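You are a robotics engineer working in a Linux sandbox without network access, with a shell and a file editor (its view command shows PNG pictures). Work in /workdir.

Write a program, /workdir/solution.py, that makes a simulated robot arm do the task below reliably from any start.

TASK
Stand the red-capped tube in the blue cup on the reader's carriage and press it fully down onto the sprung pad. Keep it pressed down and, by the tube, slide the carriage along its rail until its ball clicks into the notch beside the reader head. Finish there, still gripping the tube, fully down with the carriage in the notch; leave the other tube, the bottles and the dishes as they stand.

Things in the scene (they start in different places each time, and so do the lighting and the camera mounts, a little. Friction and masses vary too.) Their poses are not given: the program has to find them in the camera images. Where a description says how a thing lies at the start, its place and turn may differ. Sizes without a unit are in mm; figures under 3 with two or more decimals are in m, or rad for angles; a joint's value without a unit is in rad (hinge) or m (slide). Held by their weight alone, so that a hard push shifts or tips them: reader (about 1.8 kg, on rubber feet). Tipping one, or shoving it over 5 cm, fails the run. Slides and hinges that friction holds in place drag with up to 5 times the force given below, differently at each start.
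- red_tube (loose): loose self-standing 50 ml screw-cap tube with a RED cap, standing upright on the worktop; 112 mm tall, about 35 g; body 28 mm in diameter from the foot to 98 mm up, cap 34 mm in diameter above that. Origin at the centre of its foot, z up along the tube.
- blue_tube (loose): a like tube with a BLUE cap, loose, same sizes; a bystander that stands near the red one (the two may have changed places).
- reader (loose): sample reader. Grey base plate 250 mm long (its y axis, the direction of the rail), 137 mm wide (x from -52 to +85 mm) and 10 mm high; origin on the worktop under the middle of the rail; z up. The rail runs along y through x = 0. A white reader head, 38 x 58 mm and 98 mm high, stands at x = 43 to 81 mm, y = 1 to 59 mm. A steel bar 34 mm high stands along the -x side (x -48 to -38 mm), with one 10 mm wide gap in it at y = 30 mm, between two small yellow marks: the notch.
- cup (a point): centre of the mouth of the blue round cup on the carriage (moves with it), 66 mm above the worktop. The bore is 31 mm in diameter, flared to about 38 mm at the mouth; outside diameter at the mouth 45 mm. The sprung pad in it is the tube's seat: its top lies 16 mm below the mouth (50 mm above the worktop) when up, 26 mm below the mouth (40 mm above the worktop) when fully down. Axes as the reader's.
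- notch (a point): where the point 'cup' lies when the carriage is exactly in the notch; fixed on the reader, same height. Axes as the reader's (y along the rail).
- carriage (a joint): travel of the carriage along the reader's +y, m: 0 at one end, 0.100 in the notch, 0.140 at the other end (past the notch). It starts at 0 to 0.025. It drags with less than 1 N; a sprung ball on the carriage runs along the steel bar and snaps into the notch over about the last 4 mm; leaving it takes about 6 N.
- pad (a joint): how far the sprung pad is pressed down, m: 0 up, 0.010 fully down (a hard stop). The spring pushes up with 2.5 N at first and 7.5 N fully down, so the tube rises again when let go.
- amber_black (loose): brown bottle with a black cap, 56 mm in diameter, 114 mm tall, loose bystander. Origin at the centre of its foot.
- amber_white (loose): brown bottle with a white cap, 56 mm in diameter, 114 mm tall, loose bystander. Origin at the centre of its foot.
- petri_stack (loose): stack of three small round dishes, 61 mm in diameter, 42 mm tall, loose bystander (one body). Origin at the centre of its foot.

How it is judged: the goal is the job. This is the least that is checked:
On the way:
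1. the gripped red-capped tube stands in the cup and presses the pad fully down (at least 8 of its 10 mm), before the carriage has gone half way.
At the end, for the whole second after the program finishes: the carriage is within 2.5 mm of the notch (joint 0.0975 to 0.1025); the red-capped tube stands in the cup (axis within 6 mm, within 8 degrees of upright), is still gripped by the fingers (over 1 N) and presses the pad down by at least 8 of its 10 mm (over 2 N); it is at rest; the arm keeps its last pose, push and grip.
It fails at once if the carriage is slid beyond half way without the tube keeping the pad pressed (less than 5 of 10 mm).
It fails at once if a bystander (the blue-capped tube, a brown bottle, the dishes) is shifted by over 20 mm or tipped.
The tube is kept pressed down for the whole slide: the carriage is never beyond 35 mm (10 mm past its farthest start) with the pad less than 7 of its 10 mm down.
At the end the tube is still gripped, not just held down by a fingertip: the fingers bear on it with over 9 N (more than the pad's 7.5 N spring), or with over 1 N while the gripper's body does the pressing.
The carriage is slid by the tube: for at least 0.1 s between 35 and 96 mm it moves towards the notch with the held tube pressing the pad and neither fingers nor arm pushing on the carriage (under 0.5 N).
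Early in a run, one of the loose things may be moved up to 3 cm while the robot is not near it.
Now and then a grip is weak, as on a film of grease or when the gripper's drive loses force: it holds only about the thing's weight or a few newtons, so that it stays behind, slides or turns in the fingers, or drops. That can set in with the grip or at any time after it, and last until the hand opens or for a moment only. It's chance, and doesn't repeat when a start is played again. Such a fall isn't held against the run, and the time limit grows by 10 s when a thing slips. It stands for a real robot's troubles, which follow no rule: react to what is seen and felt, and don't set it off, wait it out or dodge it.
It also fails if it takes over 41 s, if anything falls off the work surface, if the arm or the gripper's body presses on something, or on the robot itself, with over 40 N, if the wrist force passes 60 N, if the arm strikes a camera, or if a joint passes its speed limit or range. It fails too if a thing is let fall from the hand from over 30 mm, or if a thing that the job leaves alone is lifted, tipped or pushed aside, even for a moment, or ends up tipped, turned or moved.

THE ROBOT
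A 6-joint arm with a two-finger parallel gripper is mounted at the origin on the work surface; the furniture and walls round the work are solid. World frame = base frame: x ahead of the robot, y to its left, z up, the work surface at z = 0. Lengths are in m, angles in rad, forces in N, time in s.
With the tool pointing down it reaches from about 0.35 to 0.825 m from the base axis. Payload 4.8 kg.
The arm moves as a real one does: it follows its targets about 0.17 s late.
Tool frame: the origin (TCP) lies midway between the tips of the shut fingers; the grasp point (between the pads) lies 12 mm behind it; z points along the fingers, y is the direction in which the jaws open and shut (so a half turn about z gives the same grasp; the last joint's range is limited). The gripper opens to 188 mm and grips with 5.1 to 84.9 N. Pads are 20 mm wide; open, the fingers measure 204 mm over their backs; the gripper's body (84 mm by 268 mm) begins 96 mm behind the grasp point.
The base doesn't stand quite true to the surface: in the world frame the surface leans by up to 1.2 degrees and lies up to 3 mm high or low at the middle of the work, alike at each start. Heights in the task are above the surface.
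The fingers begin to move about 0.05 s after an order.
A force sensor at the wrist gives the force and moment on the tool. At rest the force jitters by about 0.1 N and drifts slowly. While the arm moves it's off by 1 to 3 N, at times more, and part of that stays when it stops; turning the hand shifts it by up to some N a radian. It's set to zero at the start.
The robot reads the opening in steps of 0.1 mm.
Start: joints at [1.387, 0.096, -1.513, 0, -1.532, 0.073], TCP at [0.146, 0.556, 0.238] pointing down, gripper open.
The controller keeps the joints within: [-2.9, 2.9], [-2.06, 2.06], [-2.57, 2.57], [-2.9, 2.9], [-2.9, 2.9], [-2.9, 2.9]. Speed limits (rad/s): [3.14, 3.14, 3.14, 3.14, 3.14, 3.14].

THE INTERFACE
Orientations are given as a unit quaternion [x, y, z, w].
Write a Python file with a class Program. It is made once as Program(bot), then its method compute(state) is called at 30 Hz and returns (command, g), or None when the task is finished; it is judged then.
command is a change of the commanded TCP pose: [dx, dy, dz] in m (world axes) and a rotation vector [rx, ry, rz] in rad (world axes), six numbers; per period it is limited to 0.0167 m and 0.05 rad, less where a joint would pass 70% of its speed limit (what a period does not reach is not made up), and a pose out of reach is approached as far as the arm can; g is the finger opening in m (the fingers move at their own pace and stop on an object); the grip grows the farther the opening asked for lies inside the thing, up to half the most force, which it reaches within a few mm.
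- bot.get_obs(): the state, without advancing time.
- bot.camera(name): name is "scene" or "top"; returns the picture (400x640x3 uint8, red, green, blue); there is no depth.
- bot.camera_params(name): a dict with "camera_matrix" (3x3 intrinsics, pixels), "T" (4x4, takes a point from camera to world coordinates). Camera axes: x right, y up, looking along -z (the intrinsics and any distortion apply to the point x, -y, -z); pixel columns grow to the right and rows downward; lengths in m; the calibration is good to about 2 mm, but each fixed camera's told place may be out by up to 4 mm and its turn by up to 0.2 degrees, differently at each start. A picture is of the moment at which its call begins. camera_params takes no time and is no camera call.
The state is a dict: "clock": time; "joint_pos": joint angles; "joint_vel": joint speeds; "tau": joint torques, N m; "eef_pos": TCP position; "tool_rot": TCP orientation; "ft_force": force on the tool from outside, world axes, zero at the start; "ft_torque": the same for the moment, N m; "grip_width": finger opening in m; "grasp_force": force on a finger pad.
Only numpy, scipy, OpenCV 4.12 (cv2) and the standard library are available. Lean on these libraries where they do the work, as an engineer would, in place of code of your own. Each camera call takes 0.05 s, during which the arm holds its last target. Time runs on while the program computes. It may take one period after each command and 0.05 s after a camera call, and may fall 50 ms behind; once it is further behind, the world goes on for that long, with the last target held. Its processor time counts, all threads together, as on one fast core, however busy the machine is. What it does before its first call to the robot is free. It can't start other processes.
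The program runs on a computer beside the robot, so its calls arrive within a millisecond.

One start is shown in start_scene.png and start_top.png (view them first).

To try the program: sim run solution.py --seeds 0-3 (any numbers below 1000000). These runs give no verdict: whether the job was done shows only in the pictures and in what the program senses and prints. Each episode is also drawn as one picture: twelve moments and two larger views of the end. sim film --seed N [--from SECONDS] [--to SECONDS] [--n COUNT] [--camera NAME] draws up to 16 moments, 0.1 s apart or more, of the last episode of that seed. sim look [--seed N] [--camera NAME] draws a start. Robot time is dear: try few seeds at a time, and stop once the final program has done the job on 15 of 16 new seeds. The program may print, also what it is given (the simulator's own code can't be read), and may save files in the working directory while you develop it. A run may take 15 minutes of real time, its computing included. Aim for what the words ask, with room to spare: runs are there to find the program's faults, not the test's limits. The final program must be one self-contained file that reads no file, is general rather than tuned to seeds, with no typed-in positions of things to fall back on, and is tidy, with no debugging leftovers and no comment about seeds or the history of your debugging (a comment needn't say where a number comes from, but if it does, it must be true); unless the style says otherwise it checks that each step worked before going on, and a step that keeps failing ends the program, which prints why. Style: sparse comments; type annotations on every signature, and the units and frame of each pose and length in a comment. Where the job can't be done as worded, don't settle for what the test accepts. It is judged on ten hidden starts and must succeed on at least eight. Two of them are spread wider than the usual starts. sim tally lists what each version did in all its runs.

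View /workdir/start_scene.png

View /workdir/start_top.png

```bash
cd /workdir; ls -la; sim --help; sim run --help; sim look --help; sim film --help; nproc; python3 -V
```

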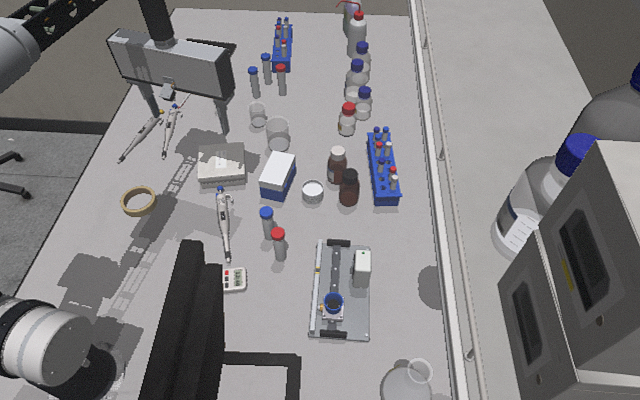

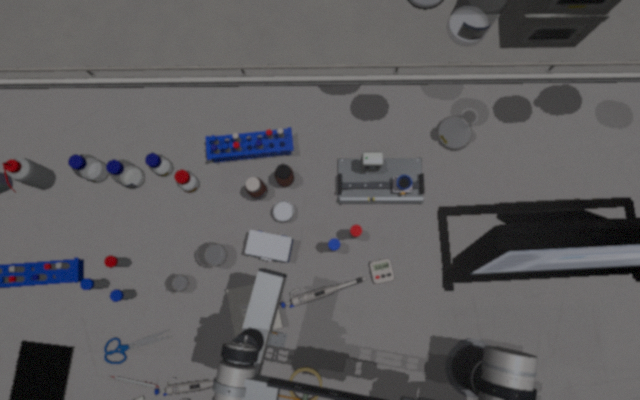

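```text
total 808
drwxr-xr-x  3 agent agent   4096 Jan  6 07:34 .
drwxr-xr-x 23 root  root    4096 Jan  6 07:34 ..
drwxr-xr-x  2 agent agent   4096 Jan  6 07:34 pics
-rw-r--r--  1 agent agent 452190 Jan  1  1970 start_scene.png
-rw-r--r--  1 agent agent 356844 Jan  1  1970 start_top.png
usage: sim [-h] {run,look,film,tally} ...

positional arguments:
  {run,look,film,tally}

options:
  -h, --help            show this help message and exit
usage: sim run [-h] [--seeds SEEDS] [--film] program

positional arguments:
  program

options:
  -h, --help     show this help message and exit
  --seeds SEEDS
  --film
usage: sim look [-h] [--seed SEED] [--camera CAMERA]

options:
  -h, --help       show this help message and exit
  --seed SEED
  --camera CAMERA
usage: sim film [-h] [--seed SEED] [--from START] [--to STOP] [--n N]
                [--camera CAMERA]

options:
  -h, --help       show this help message and exit
  --seed SEED
  --from START
  --to STOP
  --n N
  --camera CAMERA
4
Python 3.13.15
```

```bash
cd /workdir; mkdir -p dev data; cat > dev/grab.py <<'E'
import numpy as np, cv2, pickle, time, os
class Program:
    def __init__(self, bot):
        self.bot=bot
    def compute(self, s):
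        d={'s':s}
        for n in ('scene','top'):
            d[n]=[self.bot.camera(n) for _ in range(3)]
            d[n+'_p']=self.bot.camera_params(n)
        print(s); print(d['scene_p']); print(d['top_p'])
        k=len(os.listdir('/workdir/data'))
        pickle.dump(d,open(f'/workdir/data/g{k:03d}.pkl','wb'))
        return None
E
sim run dev/grab.py --seeds 0-1; ls data pics; sim look --seed 2; sim tally
```

```text
seed 0: ran (1.6 s)
  peaks (forces smoothed over 0.04 s; joint_speed as a share of its limit): {'wrist_N': 0.03, 'joint_speed': 0.0}
  printed:
    {'clock': 0.0, 'joint_pos': array([ 1.38511008,  0.10125415, -1.51323755,  0.00466584, -1.5282385 ,
            0.07314172]), 'joint_vel': array([ 0.00149332, -0.00071374, -0.00107675, -0.00053515, -0.00158131,
           -0.0002145 ]), 'tau': array([ 1.51776688e-01, -2.24695956e+01,  2.57989797e+01, -1.23519017e+00,
            5.07273790e-02,  7.25703016e-03]), 'eef_pos': array([0.14560092, 0.55751775, 0.23535599]), 'tool_rot': array([ 0.79250708,  0.60985799, -0.00197695, -0.00135925]), 'ft_force': array([0., 0., 0.]), 'ft_torque': array([-5.96104458e-05, -8.38738016e-04,  5.07361349e-04]), 'grasp_force': 0.0, 'grip_width': 0.188136}
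    {'camera_matrix': array([[428.0345979 ,   0.        , 314.15466594],
           [  0.        , 428.0345979 , 200.727144  ],
           [  0.        ,   0.        ,   1.        ]]), 'T': array([[ 0.99496508, -0.06917424,  0.07252182,  0.50471605],
           [ 0.09925467,  0.78040839, -0.61734209, -0.25068607],
           [-0.01389247,  0.62143195,  0.78334497,  0.9411245 ],
           [ 0.        ,  0.        ,  0.        ,  1.        ]])}
    {'camera_matrix': array([[475.41016289,   0.        , 315.65148113],
           [  0.        , 475.41016289, 201.73039885],
           [  0.        ,   0.        ,   1.        ]]), 'T': array([[ 0.00401058,  0.98649238, -0.16375803,  0.23680992],
           [-0.9999619 ,  0.00522608,  0.00699235,  0.47017958],
           [ 0.00775371,  0.16372375,  0.98647575,  1.36877887],
           [ 0.        ,  0.        ,  0.        ,  1.        ]])}
seed 1: ran (1.6 s)
  peaks (forces smoothed over 0.04 s; joint_speed as a share of its limit): {'wrist_N': 0.03, 'joint_speed': 0.0}
  printed:
    {'clock': 0.0, 'joint_pos': array([ 1.38512653,  0.10126923, -1.51326049,  0.00464946, -1.52823385,
            0.07318524]), 'joint_vel': array([ 7.44387735e-06,  3.33695486e-04, -7.59842414e-04,  2.69695907e-04,
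            2.55342203e-03,  1.66034097e-03]), 'tau': array([ 1.55634702e-01, -2.24929250e+01,  2.58077850e+01, -1.23254809e+00,
            7.03869617e-02,  1.67081103e-02]), 'eef_pos': array([0.14559632, 0.55751176, 0.23533586]), 'tool_rot': array([ 0.79251516,  0.60984751, -0.00198398, -0.00134197]), 'ft_force': array([0., 0., 0.]), 'ft_torque': array([0.00972145, 0.00648059, 0.00366315]), 'grasp_force': 0.0, 'grip_width': 0.188136}
    {'camera_matrix': array([[428.0345979 ,   0.        , 314.15466594],
           [  0.        , 428.0345979 , 200.727144  ],
           [  0.        ,   0.        ,   1.        ]]), 'T': array([[ 0.99625901, -0.07080629,  0.04954247,  0.51999692],
           [ 0.08627689,  0.78226548, -0.61694166, -0.23286069],
           [ 0.00492799,  0.61890806,  0.78544798,  0.94569635],
           [ 0.        ,  0.        ,  0.        ,  1.        ]])}
    {'camera_matrix': array([[475.41016289,   0.        , 315.65148113],
           [  0.        , 475.41016289, 201.73039885],
           [  0.        ,   0.        ,   1.        ]]), 'T': array([[-0.01926837,  0.99006579, -0.13927838,  0.23907532],
           [-0.99975712, -0.01758892,  0.01327911,  0.45871857],
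           [ 0.01069744,  0.13950042,  0.99016423,  1.36595732],
           [ 0.        ,  0.        ,  0.        ,  1.        ]])}
2 run
data:
g000.pkl
g001.pkl

pics:
picture: /workdir/pics/look_1.png
version 1, dev/grab.py: 2 runs, on seeds 0-1; peak wrist force 0 N, highest fall 0 mm, largest shift of a thing to be left alone 0 mm
The program as it stands hasn't run.
```

```bash
cd /workdir; sed -i "/print(s)/d" dev/grab.py; sim run dev/grab.py --seeds 2-15 | grep -c ran; cat > dev/mont.py <<'E'
import pickle,glob,cv2,numpy as np
fs=sorted(glob.glob('data/g*.pkl'))
D=[pickle.load(open(f,'rb')) for f in fs]
for n,box in (('scene',(200,120,460,400)),('top',(220,90,500,330))):
    ims=[cv2.resize(d[n][0][box[1]:box[3],box[0]:box[2],::-1],None,fx=1.6,fy=1.6,interpolation=cv2.INTER_CUBIC) for d in D[:16]]
    cv2.imwrite(f'pics/m_{n}.png',np.vstack([np.hstack(ims[i:i+4]) for i in range(0,16,4)]))
d=D[0]
cv2.imwrite('pics/z1.png',cv2.resize(d['scene'][0][190:350,240:400,::-1],None,fx=7,fy=7,interpolation=cv2.INTER_CUBIC))
cv2.imwrite('pics/z2.png',cv2.resize(d['top'][0][130:270,300:450,::-1],None,fx=7,fy=7,interpolation=cv2.INTER_CUBIC))
for n in ('scene','top'): print(np.std(d[n][0].astype(float)-d[n][1])/1.414)
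E
python3 dev/mont.py
```

View /workdir/pics/m_scene.png

View /workdir/pics/m_top.png

View /workdir/pics/z1.png

View /workdir/pics/z2.png

```text
14
2.564870413521608
1.8157721455280063
```

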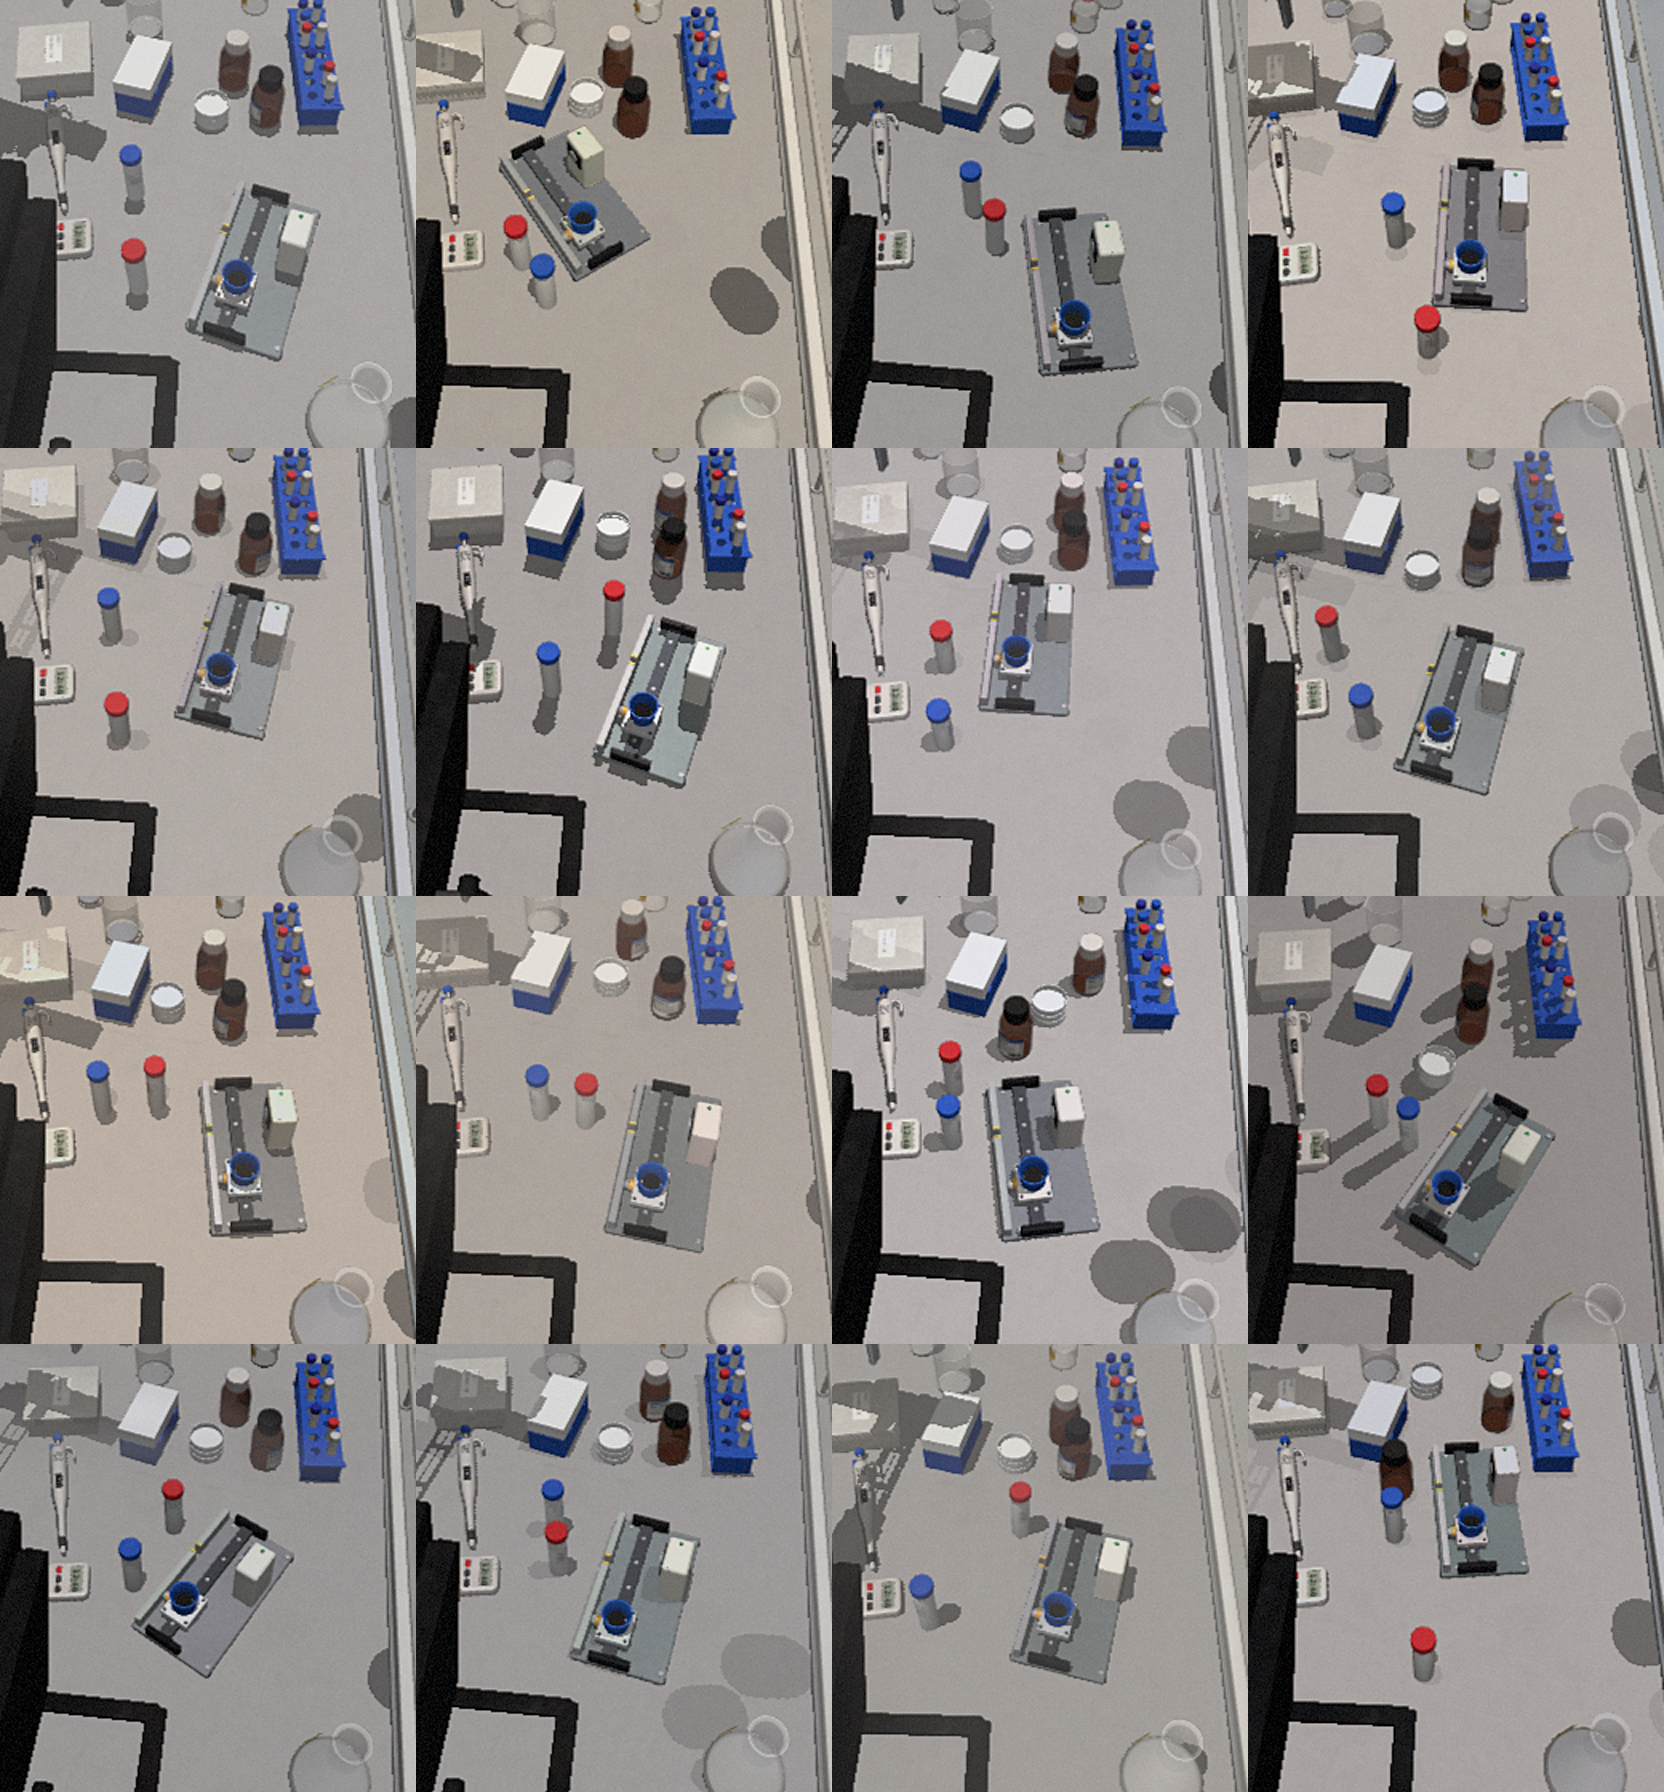

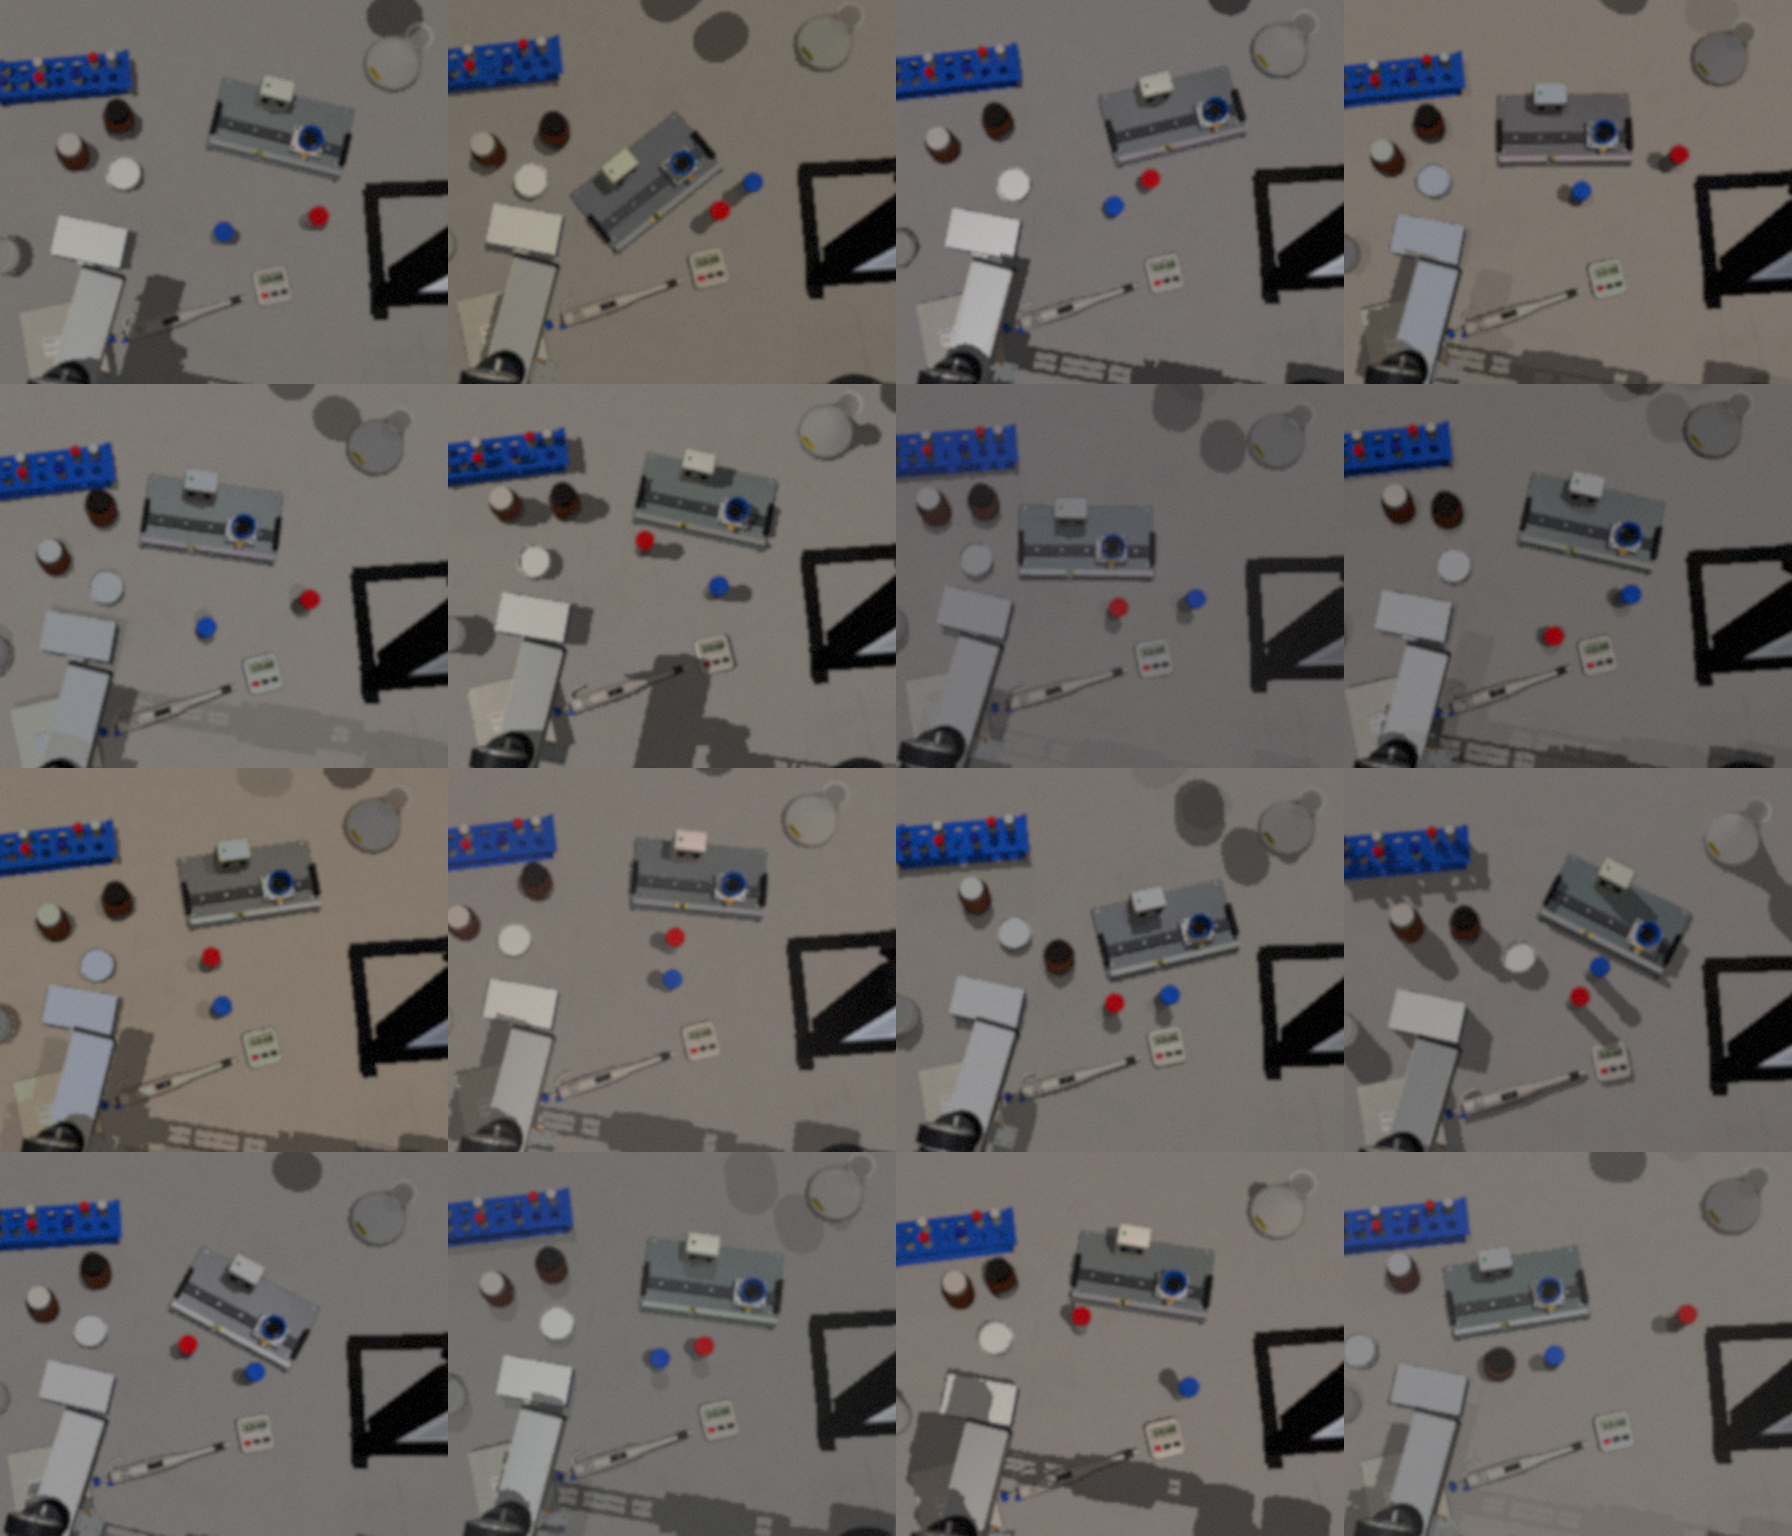

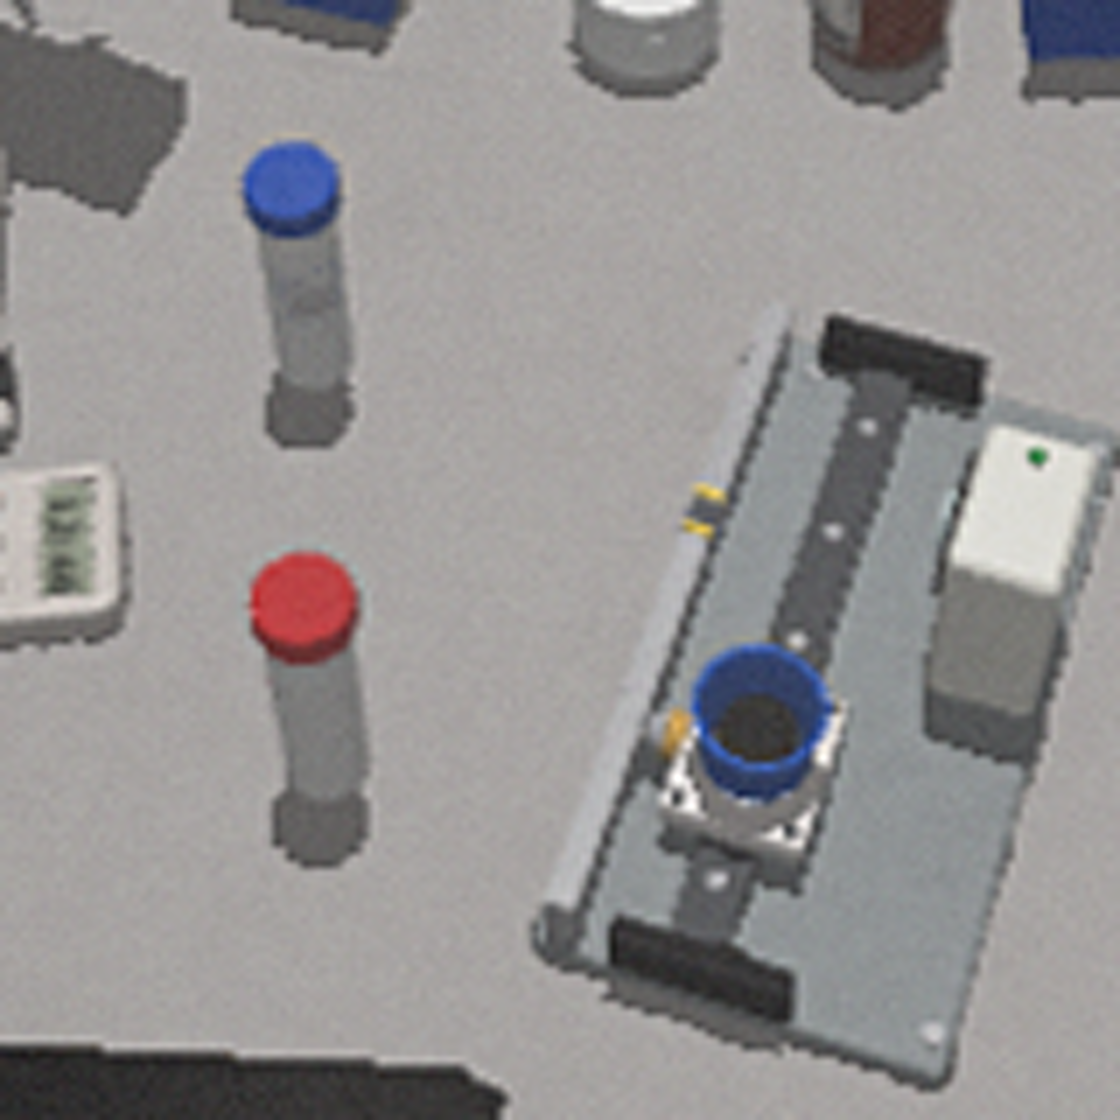

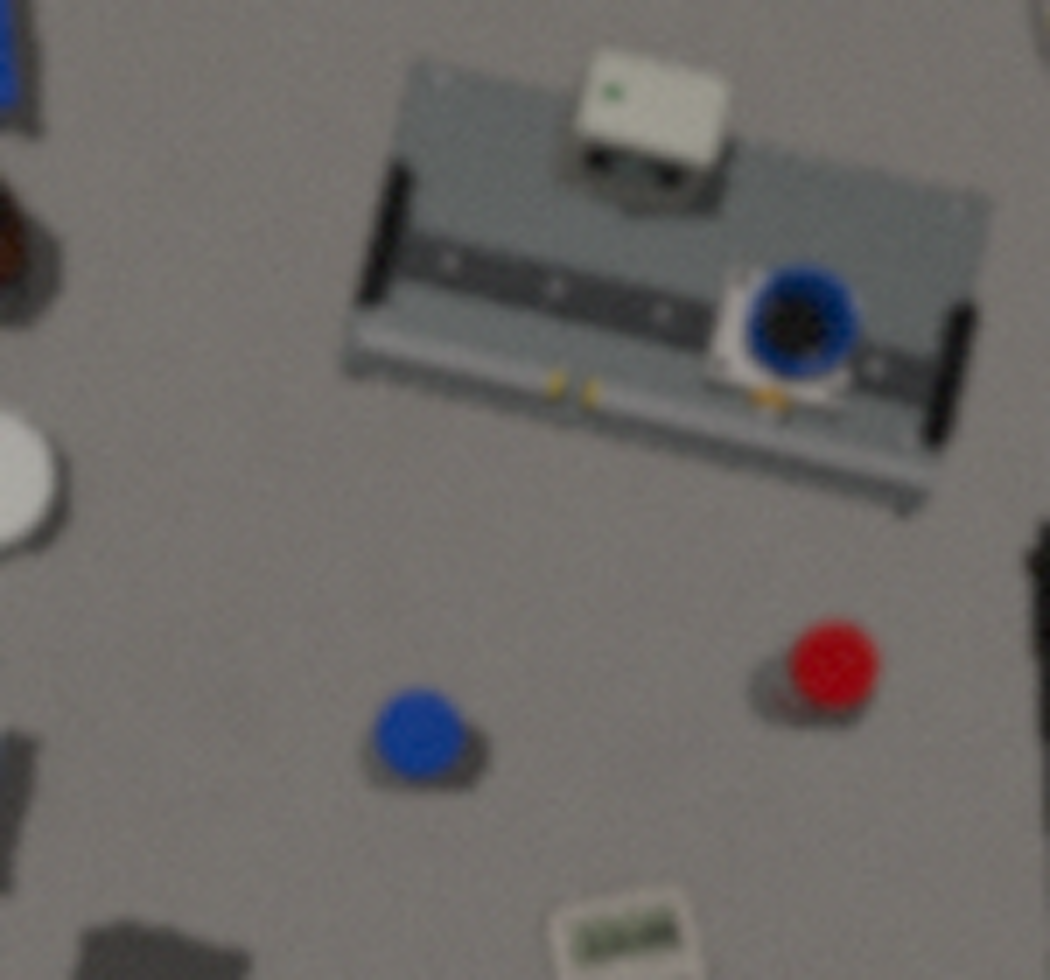

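```bash
cd /workdir; cat > dev/common.py <<'E'
import pickle,glob,cv2,numpy as np
def load(): return [pickle.load(open(f,'rb')) for f in sorted(glob.glob('/workdir/data/g*.pkl'))]
def P(p):
    return p['camera_matrix']@np.diag([1,-1,-1])@np.linalg.inv(p['T'])[:3]
def proj(p,X):
    u=np.c_[np.atleast_2d(X),np.ones(len(np.atleast_2d(X)))]@P(p).T
    return u[:,:2]/u[:,2:]
def back(p,uv,z):
    M=P(p); H=np.c_[M[:,0],M[:,1],M[:,2]*z+M[:,3]]
    x=np.linalg.solve(H,[*uv,1]); return x[:2]/x[2]
def tri(d,a,b):
    X=cv2.triangulatePoints(P(d['scene_p']),P(d['top_p']),np.array(a,float),np.array(b,float)).ravel(); return X[:3]/X[3]
def rect(d,n,z,x0,y0,w,h,s=0.001,yaw=0):
    M=P(d[n+'_p']); H=np.c_[M[:,0],M[:,1],M[:,2]*z+M[:,3]]
    c,si=np.cos(yaw),np.sin(yaw)
    A=np.array([[c,-si,x0],[si,c,y0],[0,0,1]])@np.array([[s,0,-s*w/2],[0,-s,s*h/2],[0,0,1]])
    im=np.mean(d[n],0).astype(np.uint8)
    return cv2.warpPerspective(im,H@A,(w,h),flags=cv2.WARP_INVERSE_MAP|cv2.INTER_CUBIC)
E
cat > dev/a1.py <<'E'
from common import *
D=load()
np.set_printoptions(precision=4,suppress=True)
for i,d in enumerate(D):
    out=[]
    for n in ('scene','top'):
        im=np.mean(d[n],0)
        r=(im[...,0]-im[...,1:].max(2))/(im[...,0]+10)
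        k,lab,st,ce=cv2.connectedComponentsWithStats((r>0.4).astype(np.uint8))
        c=[(ce[j],st[j,4],back(d[n+'_p'],ce[j],0.105)) for j in range(1,k) if st[j,4]>60]
        c=[x for x in c if x[2][1]<0.42 and 0.3<x[2][0]<0.7]
        c=[x for x in c if im[int(x[0][1]),int(x[0][0]),0]>90]
        out.append(max(c,key=lambda x:x[1]))
    print(i,out[0][1],out[1][1],out[0][2],out[1][2],(out[0][2]-out[1][2])*1000,tri(d,out[0][0],out[1][0]))
d=D[0]
cv2.imwrite('pics/z1.png',cv2.resize(d['scene'][0][200:400,0:340,::-1],None,fx=4,fy=4,interpolation=cv2.INTER_CUBIC))
g=(np.mean(d['top'],0)[170:400,400:640,::-1]/255)**0.5*255
cv2.imwrite('pics/z2.png',cv2.resize(g,None,fx=4,fy=4,interpolation=cv2.INTER_CUBIC))
E
python3 dev/a1.py; sim look --help; sim look --seed 0 --camera overview
```

View /workdir/pics/z1.png

View /workdir/pics/z2.png

View /workdir/pics/look_1.png

```text
0 188 127 [0.3799 0.1918] [0.3853 0.185 ] [-5.36    6.8356] [0.3829 0.1869 0.1152]
1 179 129 [0.3644 0.244 ] [0.361 0.246] [ 3.4011 -1.9758] [0.3624 0.2457 0.1011]
2 162 118 [0.4271 0.2829] [0.4276 0.2784] [-0.4817  4.5253] [0.4271 0.2793 0.1106]
3 222 116 [0.478  0.1338] [0.4753 0.1317] [2.6236 2.0967] [0.4764 0.1326 0.1066]
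4 185 126 [0.3842 0.1817] [0.3834 0.1811] [0.8186 0.665 ] [0.3838 0.1813 0.1055]
5 138 119 [0.4629 0.3786] [0.4676 0.3729] [-4.7702  5.6292] [0.4648 0.3731 0.1132]
6 152 112 [0.3518 0.3266] [0.3526 0.3212] [-0.7896  5.4038] [0.3524 0.322  0.1117]
usage: sim look [-h] [--seed SEED] [--camera CAMERA]

options:
  -h, --help       show this help message and exit
  --seed SEED
  --camera CAMERA
Traceback (most recent call last):
  File "/workdir/dev/a1.py", line 13, in <module>
    out.append(max(c,key=lambda x:x[1]))
               ~~~^^^^^^^^^^^^^^^^^^^^^
ValueError: max() iterable argument is empty
refused: cameras: scene, top
```

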